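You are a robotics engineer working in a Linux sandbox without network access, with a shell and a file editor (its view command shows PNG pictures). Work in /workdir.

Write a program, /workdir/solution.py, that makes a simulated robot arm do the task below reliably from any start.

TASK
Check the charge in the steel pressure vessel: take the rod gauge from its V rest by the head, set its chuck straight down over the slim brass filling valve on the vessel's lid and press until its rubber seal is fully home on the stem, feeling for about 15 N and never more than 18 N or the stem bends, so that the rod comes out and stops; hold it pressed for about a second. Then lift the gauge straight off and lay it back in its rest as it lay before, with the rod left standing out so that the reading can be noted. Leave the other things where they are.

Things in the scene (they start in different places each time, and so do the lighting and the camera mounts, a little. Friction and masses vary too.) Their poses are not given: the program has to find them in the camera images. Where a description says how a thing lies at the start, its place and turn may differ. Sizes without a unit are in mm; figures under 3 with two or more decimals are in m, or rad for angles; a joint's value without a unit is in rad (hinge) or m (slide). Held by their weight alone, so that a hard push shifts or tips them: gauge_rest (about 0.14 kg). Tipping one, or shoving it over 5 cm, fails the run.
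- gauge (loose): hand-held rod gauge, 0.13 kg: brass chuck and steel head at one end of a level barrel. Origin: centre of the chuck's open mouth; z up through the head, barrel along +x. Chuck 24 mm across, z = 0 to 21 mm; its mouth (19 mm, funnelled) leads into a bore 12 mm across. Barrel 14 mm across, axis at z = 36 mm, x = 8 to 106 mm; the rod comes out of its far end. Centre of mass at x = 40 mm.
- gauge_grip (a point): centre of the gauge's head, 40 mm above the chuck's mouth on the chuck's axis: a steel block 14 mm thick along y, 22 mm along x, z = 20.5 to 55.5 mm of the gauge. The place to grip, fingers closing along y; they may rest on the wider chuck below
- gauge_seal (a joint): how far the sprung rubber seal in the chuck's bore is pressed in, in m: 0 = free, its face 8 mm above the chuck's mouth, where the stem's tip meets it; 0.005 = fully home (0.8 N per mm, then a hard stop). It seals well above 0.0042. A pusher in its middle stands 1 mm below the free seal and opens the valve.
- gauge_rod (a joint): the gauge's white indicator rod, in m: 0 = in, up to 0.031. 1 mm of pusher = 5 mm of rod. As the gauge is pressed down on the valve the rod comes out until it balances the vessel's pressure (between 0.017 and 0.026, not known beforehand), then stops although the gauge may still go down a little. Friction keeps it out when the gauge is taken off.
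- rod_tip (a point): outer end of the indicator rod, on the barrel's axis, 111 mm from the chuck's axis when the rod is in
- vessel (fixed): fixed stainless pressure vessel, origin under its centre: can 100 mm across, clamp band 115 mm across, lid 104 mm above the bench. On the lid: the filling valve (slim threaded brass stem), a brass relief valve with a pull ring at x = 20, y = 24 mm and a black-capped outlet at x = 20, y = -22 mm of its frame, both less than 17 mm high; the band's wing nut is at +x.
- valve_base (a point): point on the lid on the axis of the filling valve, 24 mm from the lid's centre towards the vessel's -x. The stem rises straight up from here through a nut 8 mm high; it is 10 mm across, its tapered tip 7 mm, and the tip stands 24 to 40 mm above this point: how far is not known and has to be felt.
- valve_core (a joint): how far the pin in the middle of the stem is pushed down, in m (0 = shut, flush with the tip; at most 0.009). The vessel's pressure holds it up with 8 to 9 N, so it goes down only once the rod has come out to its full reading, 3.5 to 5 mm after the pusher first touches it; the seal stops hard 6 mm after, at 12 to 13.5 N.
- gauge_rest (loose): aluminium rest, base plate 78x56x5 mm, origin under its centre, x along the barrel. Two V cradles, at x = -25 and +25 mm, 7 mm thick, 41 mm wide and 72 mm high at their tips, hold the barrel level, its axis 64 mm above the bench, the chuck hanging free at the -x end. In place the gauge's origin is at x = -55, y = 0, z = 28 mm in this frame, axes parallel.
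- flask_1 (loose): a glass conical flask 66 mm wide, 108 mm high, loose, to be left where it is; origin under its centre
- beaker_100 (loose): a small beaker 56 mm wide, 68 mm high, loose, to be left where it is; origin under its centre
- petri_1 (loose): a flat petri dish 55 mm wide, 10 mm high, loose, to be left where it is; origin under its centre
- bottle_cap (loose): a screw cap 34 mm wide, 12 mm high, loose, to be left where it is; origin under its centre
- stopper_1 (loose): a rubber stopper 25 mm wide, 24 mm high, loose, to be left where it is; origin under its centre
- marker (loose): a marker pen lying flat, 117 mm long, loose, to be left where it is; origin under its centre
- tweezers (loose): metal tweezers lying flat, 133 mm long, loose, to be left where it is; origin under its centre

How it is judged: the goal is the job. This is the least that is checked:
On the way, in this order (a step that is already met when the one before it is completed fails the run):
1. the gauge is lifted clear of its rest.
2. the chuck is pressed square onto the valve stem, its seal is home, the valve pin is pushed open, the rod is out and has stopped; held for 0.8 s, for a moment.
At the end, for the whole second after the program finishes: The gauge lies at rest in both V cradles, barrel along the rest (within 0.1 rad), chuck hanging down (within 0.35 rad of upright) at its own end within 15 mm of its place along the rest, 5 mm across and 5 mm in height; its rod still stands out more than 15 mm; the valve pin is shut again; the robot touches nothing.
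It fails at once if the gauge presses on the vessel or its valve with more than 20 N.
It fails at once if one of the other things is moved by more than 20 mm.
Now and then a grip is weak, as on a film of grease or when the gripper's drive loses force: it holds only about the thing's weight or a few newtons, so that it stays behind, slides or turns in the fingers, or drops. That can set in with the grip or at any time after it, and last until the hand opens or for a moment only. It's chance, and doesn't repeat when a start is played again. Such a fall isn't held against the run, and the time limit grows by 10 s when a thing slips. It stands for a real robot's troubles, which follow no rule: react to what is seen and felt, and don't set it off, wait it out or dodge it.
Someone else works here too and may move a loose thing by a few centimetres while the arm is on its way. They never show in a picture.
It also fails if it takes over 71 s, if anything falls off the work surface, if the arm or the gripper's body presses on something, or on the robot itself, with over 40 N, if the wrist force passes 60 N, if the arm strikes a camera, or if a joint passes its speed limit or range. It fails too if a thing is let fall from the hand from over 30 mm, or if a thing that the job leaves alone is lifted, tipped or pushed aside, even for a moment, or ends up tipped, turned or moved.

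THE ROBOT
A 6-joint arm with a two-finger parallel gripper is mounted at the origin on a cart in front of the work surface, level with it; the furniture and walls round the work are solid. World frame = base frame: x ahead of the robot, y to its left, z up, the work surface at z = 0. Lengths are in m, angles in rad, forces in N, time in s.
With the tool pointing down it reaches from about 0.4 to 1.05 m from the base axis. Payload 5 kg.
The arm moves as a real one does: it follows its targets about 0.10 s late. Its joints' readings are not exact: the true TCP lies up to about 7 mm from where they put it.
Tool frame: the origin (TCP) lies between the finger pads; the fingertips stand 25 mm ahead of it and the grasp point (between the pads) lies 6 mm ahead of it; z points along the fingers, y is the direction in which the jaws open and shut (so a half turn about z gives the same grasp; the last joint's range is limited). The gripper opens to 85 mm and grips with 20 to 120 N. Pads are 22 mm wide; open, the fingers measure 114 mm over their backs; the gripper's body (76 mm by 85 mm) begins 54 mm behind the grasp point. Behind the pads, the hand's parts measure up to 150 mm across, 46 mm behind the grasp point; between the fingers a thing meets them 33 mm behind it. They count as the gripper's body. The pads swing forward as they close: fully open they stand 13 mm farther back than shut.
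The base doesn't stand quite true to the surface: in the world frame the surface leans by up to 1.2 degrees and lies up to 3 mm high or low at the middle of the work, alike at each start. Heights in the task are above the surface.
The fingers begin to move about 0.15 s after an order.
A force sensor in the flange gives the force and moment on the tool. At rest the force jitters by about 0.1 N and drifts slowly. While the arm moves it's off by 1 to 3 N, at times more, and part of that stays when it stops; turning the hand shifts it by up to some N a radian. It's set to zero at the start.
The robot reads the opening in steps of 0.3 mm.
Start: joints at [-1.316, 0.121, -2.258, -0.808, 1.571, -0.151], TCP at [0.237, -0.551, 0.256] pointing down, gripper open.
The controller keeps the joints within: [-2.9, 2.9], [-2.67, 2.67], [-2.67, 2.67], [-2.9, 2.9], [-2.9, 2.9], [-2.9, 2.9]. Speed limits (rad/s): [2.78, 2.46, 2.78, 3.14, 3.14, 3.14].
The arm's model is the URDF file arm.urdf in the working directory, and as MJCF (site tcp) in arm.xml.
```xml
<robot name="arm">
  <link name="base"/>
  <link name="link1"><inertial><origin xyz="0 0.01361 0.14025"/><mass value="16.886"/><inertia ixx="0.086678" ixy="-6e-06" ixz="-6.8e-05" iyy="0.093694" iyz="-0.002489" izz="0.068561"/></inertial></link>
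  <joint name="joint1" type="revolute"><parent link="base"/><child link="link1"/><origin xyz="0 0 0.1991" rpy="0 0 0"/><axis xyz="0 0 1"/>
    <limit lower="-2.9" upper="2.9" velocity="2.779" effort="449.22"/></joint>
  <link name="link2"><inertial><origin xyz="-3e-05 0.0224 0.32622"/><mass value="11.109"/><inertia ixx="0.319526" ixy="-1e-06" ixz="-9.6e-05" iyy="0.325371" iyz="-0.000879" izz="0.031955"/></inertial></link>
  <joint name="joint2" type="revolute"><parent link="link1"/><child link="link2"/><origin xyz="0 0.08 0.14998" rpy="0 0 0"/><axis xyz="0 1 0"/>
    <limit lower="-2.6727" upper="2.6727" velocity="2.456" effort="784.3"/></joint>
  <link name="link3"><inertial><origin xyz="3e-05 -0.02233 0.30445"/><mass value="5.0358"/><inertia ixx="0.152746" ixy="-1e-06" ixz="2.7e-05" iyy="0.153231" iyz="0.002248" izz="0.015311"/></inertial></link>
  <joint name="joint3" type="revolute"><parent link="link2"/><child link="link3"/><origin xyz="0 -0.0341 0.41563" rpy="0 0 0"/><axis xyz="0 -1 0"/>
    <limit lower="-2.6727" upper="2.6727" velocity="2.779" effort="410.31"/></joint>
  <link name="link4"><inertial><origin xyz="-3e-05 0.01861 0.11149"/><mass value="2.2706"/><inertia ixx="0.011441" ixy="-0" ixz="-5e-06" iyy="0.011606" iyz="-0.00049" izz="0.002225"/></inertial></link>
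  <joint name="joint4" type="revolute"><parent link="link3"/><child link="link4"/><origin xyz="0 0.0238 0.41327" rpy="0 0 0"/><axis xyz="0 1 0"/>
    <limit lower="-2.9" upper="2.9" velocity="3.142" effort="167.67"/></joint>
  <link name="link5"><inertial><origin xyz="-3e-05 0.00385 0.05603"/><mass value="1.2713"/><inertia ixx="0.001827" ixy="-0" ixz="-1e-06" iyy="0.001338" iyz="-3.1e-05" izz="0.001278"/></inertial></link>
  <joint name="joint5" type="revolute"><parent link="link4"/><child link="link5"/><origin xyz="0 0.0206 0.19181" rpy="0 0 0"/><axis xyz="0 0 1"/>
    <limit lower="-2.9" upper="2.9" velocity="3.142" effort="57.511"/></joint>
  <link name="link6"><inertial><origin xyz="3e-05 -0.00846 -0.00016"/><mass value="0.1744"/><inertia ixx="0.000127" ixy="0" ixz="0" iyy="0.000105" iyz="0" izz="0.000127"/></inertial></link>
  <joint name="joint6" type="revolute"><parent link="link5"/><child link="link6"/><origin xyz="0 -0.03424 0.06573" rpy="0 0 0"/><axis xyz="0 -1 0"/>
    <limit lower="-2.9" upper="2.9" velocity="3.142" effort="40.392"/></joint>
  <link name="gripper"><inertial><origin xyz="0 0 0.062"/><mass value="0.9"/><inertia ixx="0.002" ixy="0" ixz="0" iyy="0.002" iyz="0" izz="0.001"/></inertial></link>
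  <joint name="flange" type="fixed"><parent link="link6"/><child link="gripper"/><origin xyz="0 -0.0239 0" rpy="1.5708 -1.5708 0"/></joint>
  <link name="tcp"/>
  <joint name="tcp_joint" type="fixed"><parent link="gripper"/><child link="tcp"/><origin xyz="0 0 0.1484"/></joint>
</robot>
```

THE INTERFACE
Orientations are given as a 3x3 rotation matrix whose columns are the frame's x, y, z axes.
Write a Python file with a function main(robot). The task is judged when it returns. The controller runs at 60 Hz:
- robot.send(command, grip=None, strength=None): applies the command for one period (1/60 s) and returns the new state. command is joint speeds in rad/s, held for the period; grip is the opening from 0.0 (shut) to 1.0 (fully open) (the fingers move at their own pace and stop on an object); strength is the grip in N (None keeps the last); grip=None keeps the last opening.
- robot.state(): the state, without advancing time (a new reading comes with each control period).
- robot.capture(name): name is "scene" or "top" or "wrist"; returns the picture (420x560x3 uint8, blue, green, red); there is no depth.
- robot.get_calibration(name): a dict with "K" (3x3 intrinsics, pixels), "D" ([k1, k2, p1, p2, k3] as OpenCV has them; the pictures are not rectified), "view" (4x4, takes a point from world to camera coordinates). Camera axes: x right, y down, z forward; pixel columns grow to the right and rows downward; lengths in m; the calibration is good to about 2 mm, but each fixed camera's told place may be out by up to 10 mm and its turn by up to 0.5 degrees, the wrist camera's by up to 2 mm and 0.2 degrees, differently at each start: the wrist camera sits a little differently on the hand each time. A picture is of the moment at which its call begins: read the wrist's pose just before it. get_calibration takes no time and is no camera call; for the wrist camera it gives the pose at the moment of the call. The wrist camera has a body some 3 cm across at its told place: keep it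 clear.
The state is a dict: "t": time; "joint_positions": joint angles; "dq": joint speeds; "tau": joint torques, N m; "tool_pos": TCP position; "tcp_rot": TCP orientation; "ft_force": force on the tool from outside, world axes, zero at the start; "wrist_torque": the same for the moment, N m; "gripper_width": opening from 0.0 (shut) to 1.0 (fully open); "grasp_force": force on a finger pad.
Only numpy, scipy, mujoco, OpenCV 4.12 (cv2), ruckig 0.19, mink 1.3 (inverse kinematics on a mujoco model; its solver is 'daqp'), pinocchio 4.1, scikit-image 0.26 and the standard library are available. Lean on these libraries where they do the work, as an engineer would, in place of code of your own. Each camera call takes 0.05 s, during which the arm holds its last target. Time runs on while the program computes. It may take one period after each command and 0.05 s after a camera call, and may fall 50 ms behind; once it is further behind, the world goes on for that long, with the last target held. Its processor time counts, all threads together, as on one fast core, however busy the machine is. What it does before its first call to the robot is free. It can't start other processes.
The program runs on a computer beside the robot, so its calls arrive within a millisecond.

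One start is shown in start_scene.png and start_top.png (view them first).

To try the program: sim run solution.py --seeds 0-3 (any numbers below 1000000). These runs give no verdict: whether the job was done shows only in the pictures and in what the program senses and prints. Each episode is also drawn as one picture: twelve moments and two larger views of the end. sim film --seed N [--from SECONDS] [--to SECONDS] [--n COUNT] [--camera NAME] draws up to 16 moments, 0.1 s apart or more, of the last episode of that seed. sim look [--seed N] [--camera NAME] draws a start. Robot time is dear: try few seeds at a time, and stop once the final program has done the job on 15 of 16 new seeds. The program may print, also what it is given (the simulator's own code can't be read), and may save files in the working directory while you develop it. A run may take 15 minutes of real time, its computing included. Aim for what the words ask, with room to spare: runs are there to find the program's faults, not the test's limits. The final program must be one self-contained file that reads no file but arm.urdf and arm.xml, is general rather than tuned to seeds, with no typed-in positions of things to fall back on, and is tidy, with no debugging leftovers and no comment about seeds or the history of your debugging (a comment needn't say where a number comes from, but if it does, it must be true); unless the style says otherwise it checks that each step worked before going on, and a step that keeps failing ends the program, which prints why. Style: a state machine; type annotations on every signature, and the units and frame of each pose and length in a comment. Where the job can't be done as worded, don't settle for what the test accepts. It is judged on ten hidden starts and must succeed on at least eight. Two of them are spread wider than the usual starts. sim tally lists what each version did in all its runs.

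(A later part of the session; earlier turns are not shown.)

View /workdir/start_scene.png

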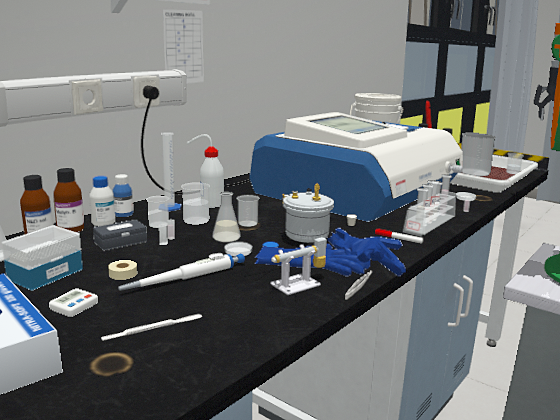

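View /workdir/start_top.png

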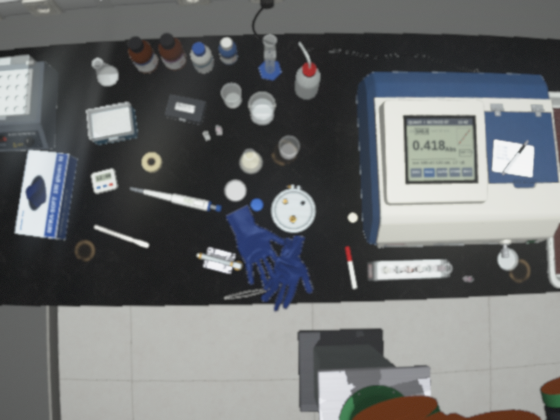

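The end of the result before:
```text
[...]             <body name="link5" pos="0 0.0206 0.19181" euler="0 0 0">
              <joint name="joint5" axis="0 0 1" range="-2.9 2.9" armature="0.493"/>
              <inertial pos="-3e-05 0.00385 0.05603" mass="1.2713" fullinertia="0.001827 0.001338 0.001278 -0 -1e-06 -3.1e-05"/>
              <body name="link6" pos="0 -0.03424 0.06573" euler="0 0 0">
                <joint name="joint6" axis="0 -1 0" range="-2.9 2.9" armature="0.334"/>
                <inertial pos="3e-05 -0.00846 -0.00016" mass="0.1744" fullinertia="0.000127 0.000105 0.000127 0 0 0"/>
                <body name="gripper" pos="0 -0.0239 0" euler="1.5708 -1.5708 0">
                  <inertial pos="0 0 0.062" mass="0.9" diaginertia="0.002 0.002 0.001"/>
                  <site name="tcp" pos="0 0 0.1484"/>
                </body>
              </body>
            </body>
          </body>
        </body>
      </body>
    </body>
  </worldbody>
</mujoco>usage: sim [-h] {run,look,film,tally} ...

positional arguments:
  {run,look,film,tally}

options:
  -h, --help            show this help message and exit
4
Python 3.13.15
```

```bash
cd /workdir; sim run --help; sim look --help; sim film --help; sim tally --help; for s in 0 1 2 3; do sim look --seed $s --camera top; sim look --seed $s --camera scene; done; sim look --seed 0 --camera wrist; ls pics
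```

```text
usage: sim run [-h] [--seeds SEEDS] [--film] program

positional arguments:
  program

options:
  -h, --help     show this help message and exit
  --seeds SEEDS
  --film
usage: sim look [-h] [--seed SEED] [--camera CAMERA]

options:
  -h, --help       show this help message and exit
  --seed SEED
  --camera CAMERA
usage: sim film [-h] [--seed SEED] [--from START] [--to STOP] [--n N]
                [--camera CAMERA]

options:
  -h, --help       show this help message and exit
  --seed SEED
  --from START
  --to STOP
  --n N
  --camera CAMERA
usage: sim tally [-h] [program]

positional arguments:
  program

options:
  -h, --help  show this help message and exit
picture: /workdir/pics/look_1.png
picture: /workdir/pics/look_2.png
picture: /workdir/pics/look_3.png
picture: /workdir/pics/look_4.png
picture: /workdir/pics/look_5.png
picture: /workdir/pics/look_6.png
picture: /workdir/pics/look_7.png
picture: /workdir/pics/look_8.png
picture: /workdir/pics/look_9.png
look_1.png
look_2.png
look_3.png
look_4.png
look_5.png
look_6.png
look_7.png
look_8.png
look_9.png
```

```bash
cd /workdir; python -c "
import cv2,numpy as np
ims=[cv2.imread(f'pics/look_{i}.png') for i in range(1,10)]
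print([i.shape for i in ims])
cv2.imwrite('m.png',np.vstack([np.hstack(ims[0:4]),np.hstack(ims[4:8])]))
"
```

View /workdir/m.png

View /workdir/pics/look_9.png

```text
[(420, 560, 3), (420, 560, 3), (420, 560, 3), (420, 560, 3), (420, 560, 3), (420, 560, 3), (420, 560, 3), (420, 560, 3), (420, 560, 3)]
```

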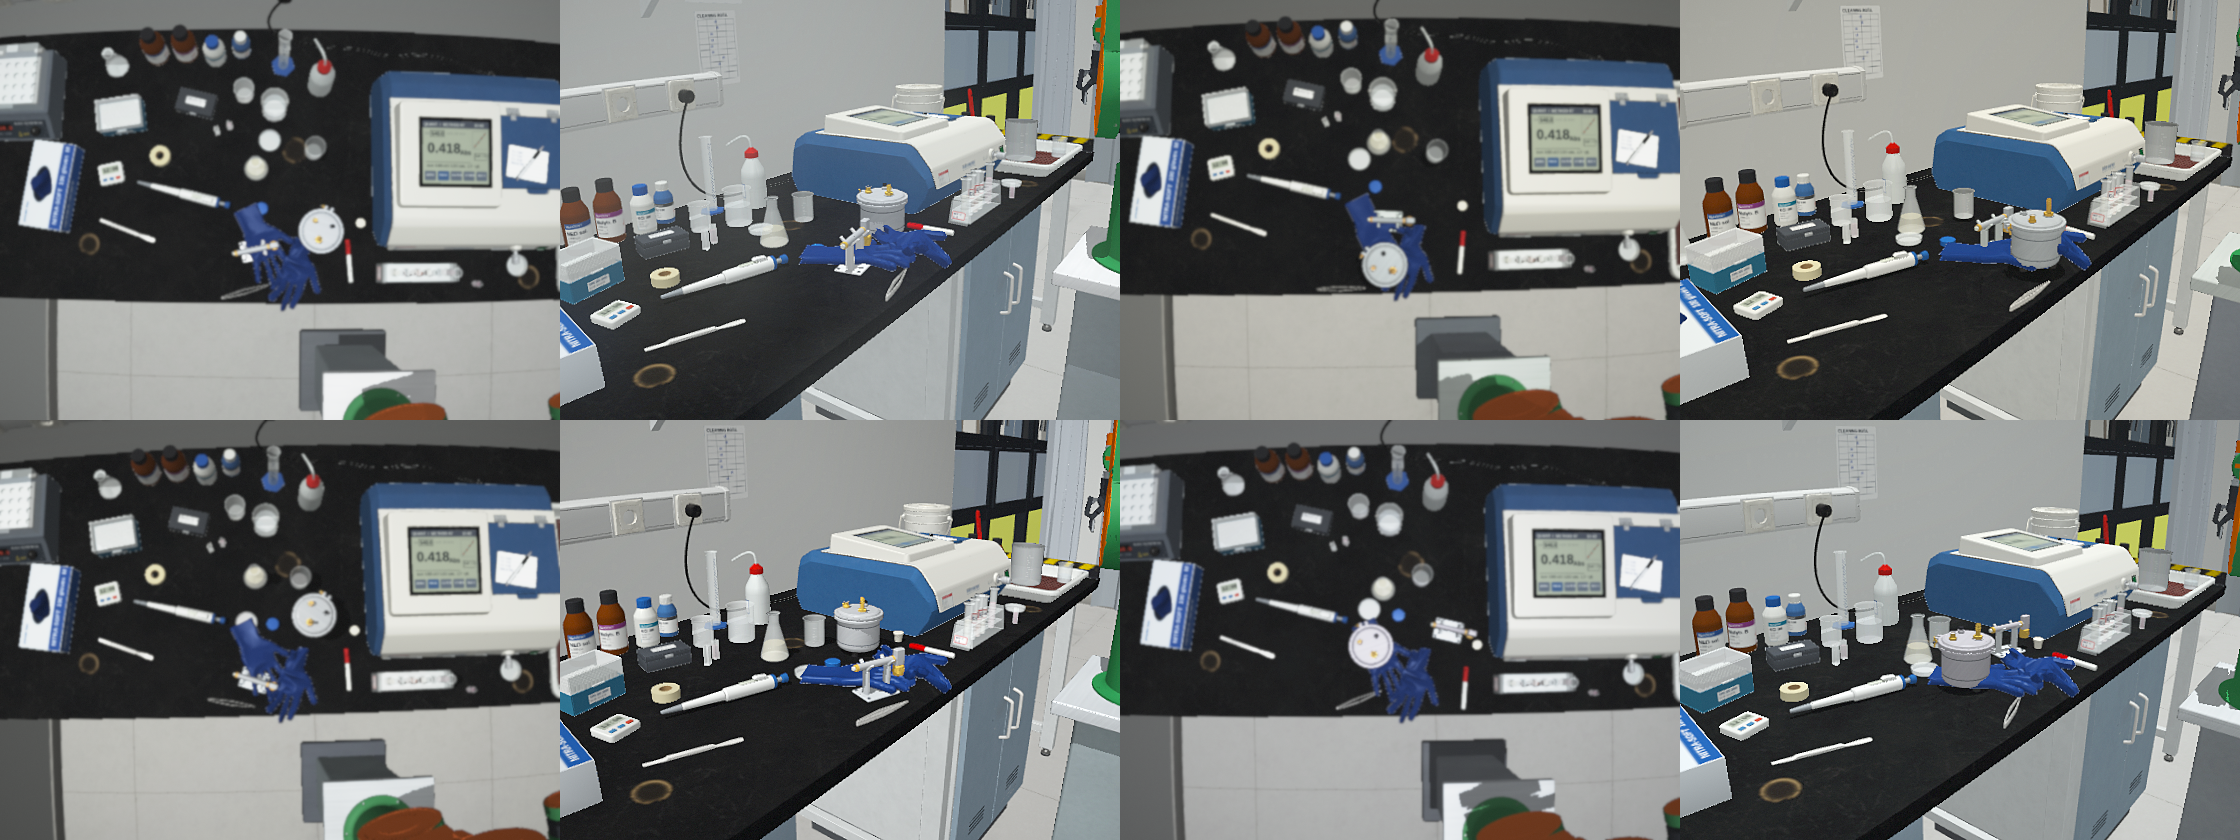

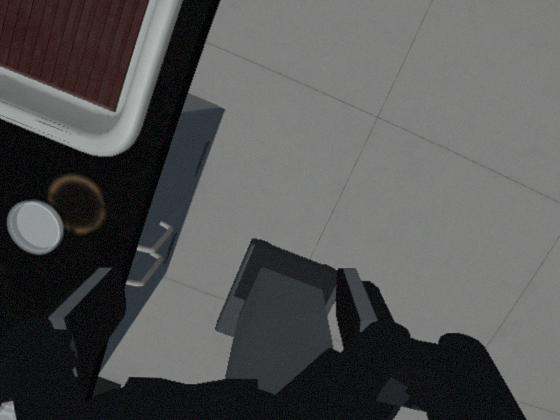

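```bash
cd /workdir; mkdir -p dev; cat > dev/p0.py <<'E'
import numpy as np
np.set_printoptions(precision=4,suppress=True)
def main(robot):
    s=robot.state(); print(s)
    for n in ("scene","top","wrist"):
        c=robot.get_calibration(n); print(n,c); T=np.linalg.inv(c['view']); print(T)
    H=np.eye(4);H[:3,:3]=s['tcp_rot'];H[:3,3]=s['tool_pos']
    print(np.linalg.inv(H)@T)
E
sim run dev/p0.py --seeds 0
for s in 4 5 6 7 8 9 10 11 12 13 14 15; do sim look --seed $s --camera top; done
python -c "
import cv2,numpy as np
ims=[cv2.resize(cv2.imread(f'pics/look_{i}.png')[110:330,160:400],None,fx=2,fy=2,interpolation=cv2.INTER_CUBIC) for i in range(10,22)]
cv2.imwrite('m.png',np.vstack([np.hstack(ims[i:i+4]) for i in (0,4,8)]))
"
```

View /workdir/m.png

```text
seed 0: ran (1.3 s)
  peaks (forces smoothed over 0.04 s; joint_speed as a share of its limit): {'wrist_N': 0.02, 'joint_speed': 0.0}
  printed:
    {'t': 0.0, 'joint_positions': array([-1.3161,  0.1213, -2.2586, -0.808 ,  1.5708, -0.1512]), 'dq': array([ 0.0004, -0.0002, -0.0004, -0.0002, -0.0011, -0.0001]), 'tau': array([  0.3623, -40.4956,  31.8215,  -8.3722,   0.0025,   0.0084]), 'tool_pos': array([ 0.2367, -0.5509,  0.2558]), 'tcp_rot': array([[ 0.3948, -0.9188, -0.0003],
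           [-0.9188, -0.3948,  0.0011],
           [-0.0011, -0.0002, -1.    ]]), 'ft_force': array([0., 0., 0.]), 'wrist_torque': array([-0.    , -0.0005,  0.0003]), 'grasp_force': 0.0, 'gripper_width': 0.9990632318501171}
    scene {'K': array([[542.8369,   0.    , 284.1807],
           [  0.    , 542.8369, 207.4051],
           [  0.    ,   0.    ,   1.    ]]), 'D': array([-0.1457,  0.    ,  0.    ,  0.    ,  0.    ]), 'view': array([[-0.8022, -0.5967, -0.0174,  0.6137],
           [-0.1752,  0.2632, -0.9487,  0.1081],
           [ 0.5707, -0.758 , -0.3157,  1.0766],
           [ 0.    ,  0.    ,  0.    ,  1.    ]])}
    [[-0.8022 -0.1752  0.5707 -0.1032]
     [-0.5967  0.2632 -0.758   1.1538]
     [-0.0174 -0.9487 -0.3157  0.4531]
     [ 0.      0.      0.      1.    ]]
    top {'K': array([[507.1774,   0.    , 268.063 ],
           [  0.    , 507.1774, 211.5855],
           [  0.    ,   0.    ,   1.    ]]), 'D': array([-0.1674,  0.    ,  0.    ,  0.    ,  0.    ]), 'view': array([[-0.0001, -1.    ,  0.0051,  0.315 ],
           [-0.9965, -0.0003, -0.0834,  0.5979],
           [ 0.0834, -0.0051, -0.9965,  1.3639],
           [ 0.    ,  0.    ,  0.    ,  1.    ]])}
    [[-0.0001 -0.9965  0.0834  0.482 ]
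     [-1.     -0.0003 -0.0051  0.3222]
     [ 0.0051 -0.0834 -0.9965  1.4074]
     [ 0.      0.      0.      1.    ]]
    wrist {'K': array([[364.3386,   0.    , 283.545 ],
           [  0.    , 364.3386, 202.8171],
           [  0.    ,   0.    ,   1.    ]]), 'D': array([-0.0719,  0.    ,  0.    ,  0.    ,  0.    ]), 'view': array([[-0.9186, -0.3953, -0.0009, -0.0226],
           [-0.3786,  0.879 ,  0.2898,  0.5357],
           [-0.1138,  0.2666, -0.9571,  0.5514],
           [ 0.    ,  0.    ,  0.    ,  1.    ]])}
    [[-0.9186 -0.3786 -0.1138  0.2447]
     [-0.3953  0.879   0.2666 -0.6268]
     [-0.0009  0.2898 -0.9571  0.3724]
     [ 0.      0.      0.      1.    ]]
    [[ 0.0005 -0.9574 -0.2888  0.0728]
     [ 1.      0.0007 -0.0005  0.0226]
     [ 0.0007 -0.2888  0.9574 -0.1167]
     [ 0.      0.      0.      1.    ]]
1 run
picture: /workdir/pics/look_10.png
picture: /workdir/pics/look_11.png
picture: /workdir/pics/look_12.png
picture: /workdir/pics/look_13.png
picture: /workdir/pics/look_14.png
picture: /workdir/pics/look_15.png
picture: /workdir/pics/look_16.png
picture: /workdir/pics/look_17.png
picture: /workdir/pics/look_18.png
picture: /workdir/pics/look_19.png
picture: /workdir/pics/look_20.png
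picture: /workdir/pics/look_21.png
```

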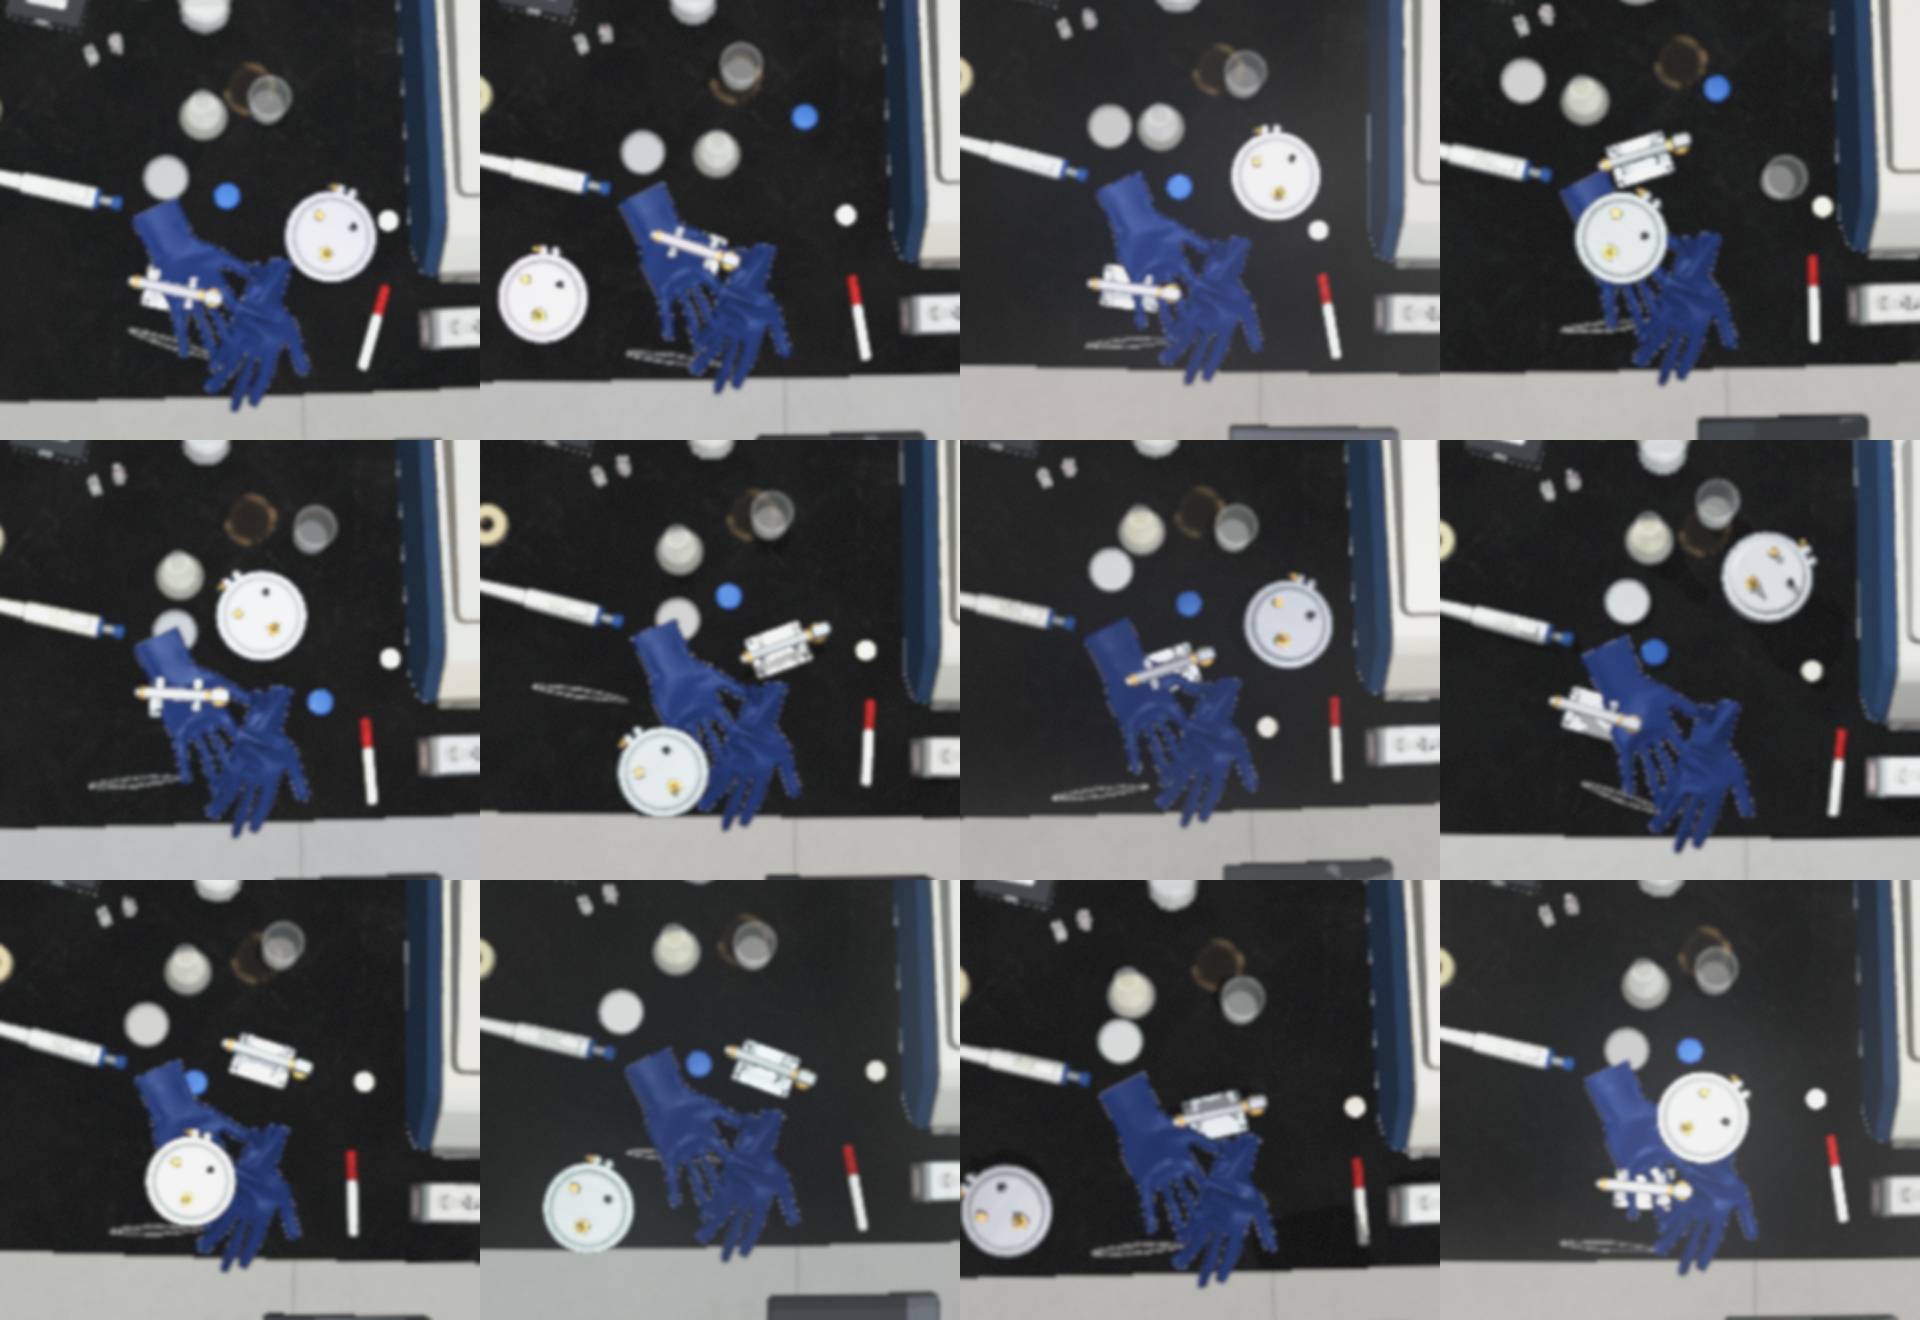

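```bash
cd /workdir; cat > dev/base.py <<'E'
import numpy as np, mujoco, cv2, pickle
from scipy.spatial.transform import Rotation as Rot
DT=1/60
M=mujoco.MjModel.from_xml_path('arm.xml'); D=mujoco.MjData(M)
def fk(q):
    D.qpos[:]=q; mujoco.mj_kinematics(M,D); mujoco.mj_comPos(M,D)
    return D.site_xpos[0].copy(), D.site_xmat[0].reshape(3,3).copy()
def ik(q,p,R,n=30):
    q=q.copy(); J=np.zeros((6,6))
    for _ in range(n):
        p0,R0=fk(q); e=np.r_[p-p0,Rot.from_matrix(R@R0.T).as_rotvec()]
        if np.abs(e).max()<1e-6: break
        mujoco.mj_jacSite(M,D,J[:3],J[3:],0)
        d=np.linalg.solve(J,e); q+=d*min(1,0.4/np.abs(d).max())
    return q
def down(y): return np.array([[np.cos(y),np.sin(y),0],[np.sin(y),-np.cos(y),0],[0,0,-1.]])
class A:
    def __init__(s,r): s.r=r; s.s=r.state(); s.q=np.array(s.s['joint_positions']); s.shots=[]; s.log=[]
    def step(s,q,**k): s.s=s.r.send((q-s.q)/DT,**k); s.q=q.copy(); s.log.append((s.q.copy(),s.s))
    def wait(s,t,**k):
        for _ in range(int(t*60)): s.step(s.q,**k)
    def joint(s,q,T):
        q0=s.q.copy(); n=int(T*60)
        for i in range(1,n+1):
            u=i/n; s.step(q0+(q-q0)*u**3*(10-15*u+6*u*u))
    def line(s,p,R,T):
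        p0,R0=fk(s.q); w=Rot.from_matrix(R@R0.T).as_rotvec(); n=int(T*60)
        for i in range(1,n+1):
            u=i/n; u=u**3*(10-15*u+6*u*u); s.step(ik(s.q,p0+(np.array(p)-p0)*u,Rot.from_rotvec(w*u).as_matrix()@R0))
    def shot(s,n,tag):
        c=s.r.get_calibration(n); st=s.r.state(); im=s.r.capture(n); s.shots.append(dict(tag=tag,cam=n,cal=c,st=st,im=im)); return s.shots[-1]
def unproj(c,uv,z):
    x=cv2.undistortPoints(np.array([[uv]],float),c['K'],c['D'])[0,0]; T=np.linalg.inv(c['view']); d=T[:3,:3]@np.r_[x,1]
    return T[:3,3]+d*(z-T[2,3])/d[2]
E
cat dev/base.py > dev/p1.py; cat >> dev/p1.py <<'E'
def main(robot):
    a=A(robot); t=a.shot('top','top'); a.shot('scene','scene')
    g=unproj(t['cal'],(353,210),.07); v=unproj(t['cal'],(251,227),.105); print(g,v)
    R=down(np.pi/2)
    q=a.q.copy(); q[0]=0.5; q[5]=-1.07
    p,R0=fk(a.q); a.line(p+[0,0,.12],R0,.7)
    a.joint(ik(q,np.array([.55,.3,.38]),R),2.0); a.wait(.4); a.shot('wrist','survey')
    for z in (.22,.15):
        a.line(g*[1,1,0]+[0,0,z],R,1.); a.wait(.4); a.shot('wrist','g')
    a.line(g*[1,1,0]+[0,0.05,.2],R,1.); a.wait(.4); a.shot('wrist','g')
    for z in (.26,.2):
        a.line(v*[1,1,0]+[0,0,z],R,1.); a.wait(.4); a.shot('wrist','v')
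    a.line(v*[1,1,0]+[0,-.06,.2],R,1.); a.wait(.4); a.shot('wrist','v')
    a.line(v*[1,1,0]+[0.06,0,.2],R,1.); a.wait(.4); a.shot('wrist','v')
    pickle.dump((a.shots,a.log),open('dev/d3.pkl','wb'))
E
sim run dev/p1.py --seeds 3
python -c "
import cv2,numpy as np,pickle
sh,log=pickle.load(open('dev/d3.pkl','rb'))
ims=[s['im'] for s in sh if s['cam']=='wrist']
cv2.imwrite('m.png',np.vstack([np.hstack(ims[i:i+4]) for i in (0,4)]))
np.set_printoptions(precision=4,suppress=True)
for s in sh:
    H=np.eye(4);H[:3,:3]=s['st']['tcp_rot'];H[:3,3]=s['st']['tool_pos']
    print(s['cal']['K'][[0,0,1],[0,2,2]],s['cal']['D'][0],(np.linalg.inv(H)@np.linalg.inv(s['cal']['view']))[:3,3],s['st']['tool_pos'],s['st']['ft_force'],s['st']['wrist_torque'])
"
```

View /workdir/m.png

```text
seed 3: ran (14.7 s)
  peaks (forces smoothed over 0.04 s; joint_speed as a share of its limit): {'wrist_N': 2.16, 'joint_speed': 0.57}
  printed:
    [0.57394578 0.06980264 0.07      ] [0.53035416 0.34398322 0.105     ]
seed 3 drawn, picture: /workdir/pics/film_2_3.png
1 run
[507.1774 268.063  211.5855] -0.16739091645653442 [-0.6897 -0.5625 -1.1705] [ 0.2368 -0.5509  0.2557] [0. 0. 0.] [-0.005   0.0008  0.0038]
[542.8369 284.1807 207.4051] -0.14573758846255175 [-1.713  -0.3714 -0.2043] [ 0.2367 -0.5509  0.2557] [ 0.0935 -0.1209  0.349 ] [-0.0019  0.0002  0.0008]
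[364.3386 283.545  202.8171] -0.07185758097263831 [ 0.0728  0.0226 -0.1168] [0.5508 0.2989 0.3802] [-1.5153 -1.3324 -0.6712] [-0.0304  0.0336  0.0099]
[364.3386 283.545  202.8171] -0.07185758097263831 [ 0.0728  0.0226 -0.1167] [0.5749 0.0711 0.224 ] [-1.9993 -1.2665 -0.1973] [-0.0259  0.0288  0.0172]
[364.3386 283.545  202.8171] -0.07185758097263831 [ 0.0728  0.0226 -0.1168] [0.5752 0.0698 0.1525] [-1.7584 -1.5291 -0.7263] [-0.0314  0.0344  0.0138]
[364.3386 283.545  202.8171] -0.07185758097263831 [ 0.0728  0.0226 -0.1167] [0.5741 0.12   0.1997] [-1.6912 -1.6686 -0.6663] [-0.0314  0.0289  0.0105]
[364.3386 283.545  202.8171] -0.07185758097263831 [ 0.0728  0.0226 -0.1167] [0.5313 0.3428 0.2604] [-1.4871 -1.1157 -0.4627] [-0.022   0.0244  0.0168]
[364.3386 283.545  202.8171] -0.07185758097263831 [ 0.0728  0.0226 -0.1168] [0.5311 0.3442 0.2018] [-1.8824 -1.7021 -0.5742] [-0.0319  0.0364  0.0236]
[364.3386 283.545  202.8171] -0.07185758097263831 [ 0.0728  0.0226 -0.1168] [0.5309 0.284  0.2006] [-2.101  -1.0217 -0.7492] [-0.0185  0.0322  0.0148]
[364.3386 283.545  202.8171] -0.07185758097263831 [ 0.0728  0.0226 -0.1168] [0.5909 0.3443 0.2018] [-1.816  -1.6891 -0.4031] [-0.0422  0.0293  0.0104]
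```

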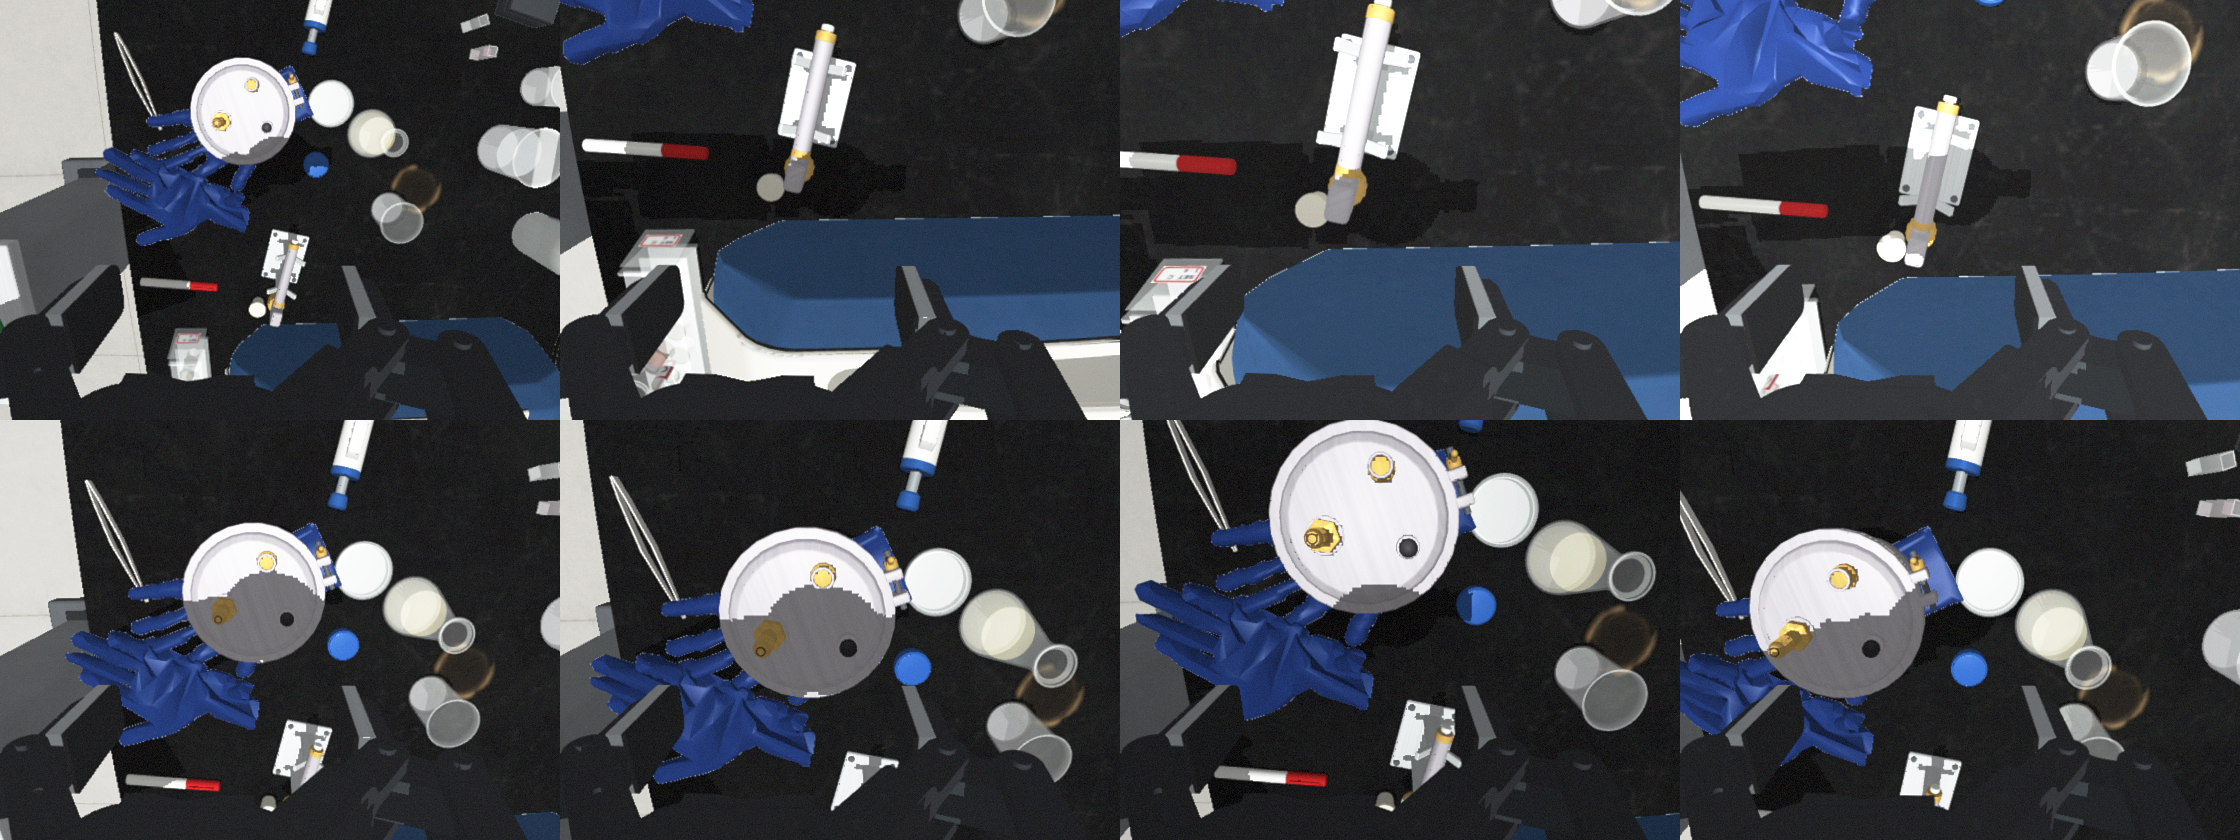

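```bash
cd /workdir; cat > dev/v.py <<'E'
import cv2,numpy as np,pickle,sys
sys.path.insert(0,'dev')
from base import *
sh,log=pickle.load(open('dev/d3.pkl','rb'))
ims=[s['im'] for s in sh if s['cam']=='wrist']
def crop(im,x,y,w,h,f): return cv2.resize(im[y:y+h,x:x+w],None,fx=f,fy=f,interpolation=cv2.INTER_CUBIC)
cv2.imwrite('m.png',np.vstack([np.hstack([crop(ims[2],170,0,150,240,4),crop(ims[3],190,60,150,240,4),crop(ims[1],180,0,150,240,4)]),np.hstack([crop(ims[6],150,10,150,150,4),crop(ims[7],60,120,150,150,4),crop(ims[5],160,120,150,150,4)])]))
np.set_printoptions(precision=2,suppress=True,linewidth=200)
for i in range(150,400,4):
    q,s=log[i]; print(round(s['t'],2),(fk(q)[0])*1e3,(s['tool_pos']-fk(q)[0])*1e3,(s['joint_positions']-q)*1e3,s['ft_force'])
E
python dev/v.py; python -c "import matplotlib"
```

View /workdir/m.png

```text
2.62 [553.14 293.78 379.98] [  4.7  -11.52  -2.8 ] [-20.07   1.31  -3.47  -0.76   0.03  18.22] [-2.36 -0.12 -1.64]
2.68 [550.86 298.31 379.99] [ 1.63 -5.05 -2.78] [-8.56  1.73 -3.   -0.7   0.01 10.64] [-2.07 -0.55 -1.68]
2.75 [550.07 299.86 380.  ] [-0.43 -0.76 -2.5 ] [-0.91  1.85 -2.37 -0.55  0.01  5.01] [-1.97 -0.81 -0.64]
2.82 [550. 300. 380.] [-0.91  0.8  -1.92] [ 1.72  1.78 -1.5  -0.5  -0.    1.79] [-1.85 -1.44 -0.08]
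2.88 [550. 300. 380.] [-0.36  0.44 -1.42] [ 0.86  1.81 -0.66 -0.47  0.02  0.64] [-1.92 -2.09 -0.29]
2.95 [550. 300. 380.] [ 0.29 -0.39 -1.1 ] [-0.74  1.76 -0.19 -0.42 -0.02  0.28] [-1.91 -1.54 -0.82]
3.02 [550. 300. 380.] [ 0.65 -0.96 -0.79] [-1.82  1.42 -0.01 -0.35  0.03  0.15] [-1.82 -2.02 -0.89]
3.08 [550. 300. 380.] [ 0.78 -1.15 -0.4 ] [-2.18  0.89  0.12 -0.31  0.03  0.14] [-2.05 -1.35 -0.91]
3.15 [550. 300. 380.] [ 0.79 -1.13  0.  ] [-2.16  0.34  0.21 -0.32  0.04  0.04] [-1.62 -1.5  -0.7 ]
3.27 [550.   299.99 379.99] [ 0.81 -1.08  0.45] [-2.09 -0.22  0.36 -0.33  0.01  0.07] [-1.41 -1.61 -0.44]
3.33 [550.12 298.83 379.19] [0.67 0.22 1.35] [-0.04 -0.08  2.81  1.83 -0.03  1.82] [-1.68 -1.73 -0.53]
3.4 [550.64 293.87 375.74] [0.16 5.17 4.83] [ 7.77  0.45 12.56 10.88 -0.03  8.45] [-1.93 -1.33 -1.06]
3.47 [551.71 283.54 368.56] [-0.01 13.89 11.74] [21.22  0.84 29.48 24.23  0.04 19.21] [-2.38 -0.02  0.12]
3.53 [553.39 267.37 357.32] [-0.2  23.6  19.37] [36.62 -0.45 46.67 38.87  0.01 32.04] [-2.36  1.2   1.16]
3.6 [555.63 245.86 342.37] [-1.02 32.12 25.37] [51.13 -5.01 59.04 54.7  -0.03 45.28] [-2.77  0.64  1.49]
3.67 [558.3  220.21 324.54] [-2.09 38.67 30.14] [ 63.24 -14.28  65.08  69.71  -0.04  57.17] [-1.71  0.04  1.27]
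3.73 [561.23 192.09 305.  ] [-2.94 42.76 33.73] [ 71.59 -27.53  64.45  81.3    0.02  65.76] [-1.64 -0.52  1.97]
3.8 [564.2  163.46 285.1 ] [-3.5  43.83 35.26] [ 74.81 -41.82  57.57  87.96   0.01  69.96] [-0.91  1.15 -0.13]
3.87 [567.02 136.34 266.25] [-3.77 41.75 34.19] [ 72.27 -53.17  46.28  88.38   0.01  69.05] [-2.31 -0.05 -0.4 ]
3.93 [569.5  112.58 249.73] [-3.82 36.71 30.34] [ 64.09 -57.86  33.08  81.81  -0.02  62.96] [-1.14 -0.41  1.22]
4.0 [571.47  93.63 236.56] [-3.73 29.29 23.91] [ 51.33 -53.53  20.66  68.85  -0.03  52.49] [-1.18 -3.46  0.45]
4.07 [572.85  80.37 227.35] [-3.4  20.4  15.81] [ 35.71 -40.81  10.98  51.26   0.02  39.05] [-1.   -3.37 -0.68]
4.13 [573.63  72.85 222.12] [-3.   11.21  7.13] [ 19.54 -23.1    4.43  32.28  -0.02  24.73] [-0.87 -2.57 -1.89]
4.2 [573.92  70.07 220.19] [-2.51  3.32 -0.32] [ 5.66 -5.78  0.58 15.25  0.02 11.96] [-0.06 -2.35 -1.4 ]
4.27 [573.95  69.8  220.  ] [-1.85 -1.29 -4.36] [-2.38  4.9  -0.78  4.59 -0.03  3.84] [-0.94 -1.89 -1.54]
4.33 [573.95  69.8  220.  ] [-1.19 -1.64 -3.89] [-2.95  5.6  -0.66  1.44 -0.    1.15] [-2.44 -2.24 -1.36]
4.4 [573.95  69.8  220.  ] [-0.57 -0.48 -0.96] [-0.89  0.73 -0.7   0.76  0.03  0.4 ] [-1.84 -1.59 -0.31]
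4.47 [573.95  69.8  220.  ] [0.17 0.67 2.34] [ 1.19 -4.69 -0.54  0.25 -0.01  0.17] [-1.92 -1.11  0.03]
4.53 [573.95  69.8  220.  ] [0.81 1.19 4.38] [ 2.13 -7.68 -0.04 -0.05 -0.01  0.03] [-2.48 -1.31 -0.25]
4.6 [573.95  69.8  220.  ] [1.01 1.27 4.57] [ 2.29 -7.66  0.33 -0.12 -0.02  0.06] [-1.89 -1.83 -0.17]
4.72 [573.95  69.8  220.  ] [0.69 1.27 2.82] [ 2.28 -4.48  0.49 -0.05 -0.03  0.04] [-2.16 -1.   -0.46]
4.78 [573.95  69.8  219.64] [0.43 1.13 1.93] [ 2.   -3.26  0.72  1.14 -0.01  0.02] [-1.88 -1.69 -0.33]
4.85 [573.95  69.8  218.14] [0.35 0.87 2.61] [ 1.54 -5.62  1.58  5.42  0.02  0.05] [-2.24 -0.78 -0.52]
4.92 [573.95  69.8  214.99] [0.84 0.57 5.35] [  1.04 -11.86   3.51  12.34   0.     0.06] [-2.41 -1.06 -0.37]
4.98 [573.95  69.8  210.08] [1.94 0.32 9.58] [  0.69 -20.42   6.29  20.26  -0.01   0.  ] [-2.46 -0.98 -0.13]
5.05 [573.95  69.8  203.54] [ 2.74  0.16 13.35] [  0.44 -28.86   8.21  27.88   0.01  -0.  ] [-1.47 -1.68  0.3 ]
5.12 [573.95  69.8  195.74] [ 2.71  0.02 15.32] [  0.22 -35.13   8.42  34.28  -0.05   0.04] [-0.91 -1.99  0.73]
5.18 [573.95  69.8  187.19] [ 2.    0.03 15.47] [  0.17 -38.54   7.24  38.77   0.01  -0.02] [-2.11 -1.84  0.21]
5.25 [573.95  69.8  178.48] [ 1.34  0.02 14.62] [  0.11 -39.1    5.86  40.51   0.02   0.03] [-1.5  -2.54  0.45]
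5.32 [573.95  69.8  170.23] [ 0.87  0.02 13.01] [  0.07 -36.82   4.6   39.24   0.05   0.04] [-1.19 -2.36  0.68]
5.38 [573.95  69.8  163.01] [ 0.47  0.03 10.63] [  0.09 -31.75   3.45  35.08  -0.03  -0.01] [-0.79 -1.57  0.33]
5.45 [573.95  69.8  157.25] [0.07 0.04 7.51] [  0.07 -24.16   2.54  28.74   0.    -0.02] [-1.12 -1.5   0.49]
5.52 [573.95  69.8  153.21] [-0.35  0.01  3.97] [ -0.   -14.98   1.84  20.88   0.01   0.02] [-1.94 -0.99 -0.79]
5.58 [573.95  69.8  150.93] [-0.69  0.05  0.63] [ 0.04 -5.87  1.42 12.93  0.01  0.06] [-1.52 -1.3  -0.56]
5.65 [573.95  69.8  150.08] [-0.79  0.02 -1.61] [-0.03  0.91  1.11  6.06  0.05 -0.04] [-1.27 -1.28 -0.39]
5.72 [573.95  69.8  150.  ] [-0.45  0.02 -1.99] [-0.    3.47  1.01  1.66  0.01  0.04] [-1.85 -1.12  0.1 ]
5.78 [573.95  69.8  150.  ] [ 0.12 -0.04 -0.78] [-0.07  1.93  0.95  0.28 -0.    0.05] [-1.49 -1.81 -0.42]
5.85 [573.95  69.8  150.  ] [ 0.75 -0.04  0.95] [-0.02 -0.99  0.95  0.03  0.01 -0.01] [-1.87 -1.3  -0.67]
5.92 [573.95  69.8  150.  ] [ 1.27 -0.04  2.38] [ 0.   -3.37  0.97 -0.18  0.02 -0.02] [-2.38 -1.22 -0.8 ]
5.98 [573.95  69.8  150.  ] [ 1.46 -0.09  2.9 ] [-0.04 -4.27  0.97 -0.21 -0.05  0.03] [-1.96 -1.13 -0.41]
6.05 [573.95  69.8  150.  ] [ 1.38 -0.07  2.77] [-0.04 -4.06  0.9  -0.23 -0.01  0.02] [-1.94 -1.47 -0.6 ]
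6.17 [573.95  69.8  150.  ] [ 0.97 -0.08  1.94] [-0.07 -2.85  0.6  -0.24 -0.01 -0.02] [-1.83 -1.16 -0.39]
6.23 [573.95  70.06 150.25] [ 0.73 -0.29  1.1 ] [-0.44 -1.1   0.42 -1.16 -0.05 -0.5 ] [-2.18 -1.46 -0.33]
6.3 [573.95  71.13 151.33] [ 0.6  -1.39 -0.37] [-2.39  2.77  0.03 -4.65 -0.01 -2.34] [-1.77 -1.62 -0.17]
6.37 [573.95  73.38 153.58] [ 0.32 -3.4  -2.8 ] [ -5.94   9.06  -0.94 -10.78   0.01  -6.13] [-1.63 -1.54 -0.33]
6.43 [573.95  76.89 157.09] [-0.63 -5.54 -6.35] [ -9.73  16.51  -2.51 -16.14   0.02  -8.82] [-1.38 -2.1  -0.8 ]
6.5 [573.95  81.56 161.76] [-1.66 -7.33 -9.5 ] [-12.9   22.69  -4.68 -21.33   0.03 -11.23] [-2.01 -1.88 -0.88]
6.57 [573.95  87.13 167.33] [ -1.98  -8.51 -11.02] [-14.93  26.03  -6.44 -25.99   0.01 -13.63] [-2.01 -1.4  -0.82]
6.63 [573.95  93.24 173.44] [ -1.38  -9.09 -10.67] [-15.87  26.23  -7.09 -29.19  -0.   -15.04] [-0.99 -0.5  -0.76]
6.7 [573.95  99.46 179.66] [-0.29 -9.02 -9.  ] [-15.69  23.91  -6.84 -30.4   -0.02 -15.58] [-2.1  -0.79 -0.94]
6.77 [573.95 105.35 185.55] [ 0.6  -8.35 -6.83] [-14.52  19.97  -6.44 -29.65   0.02 -15.13] [-0.91 -0.42 -0.31]
6.83 [573.95 110.51 190.71] [ 0.99 -7.19 -4.73] [-12.49  15.24  -6.05 -26.74   0.   -13.7 ] [-2.49 -1.3  -0.92]
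6.9 [573.95 114.63 194.82] [ 1.15 -5.57 -2.64] [ -9.68  10.19  -5.2  -22.15  -0.03 -11.37] [-1.59 -1.46 -1.17]
Traceback (most recent call last):
  File "<string>", line 1, in <module>
    import matplotlib
ModuleNotFoundError: No module named 'matplotlib'
```

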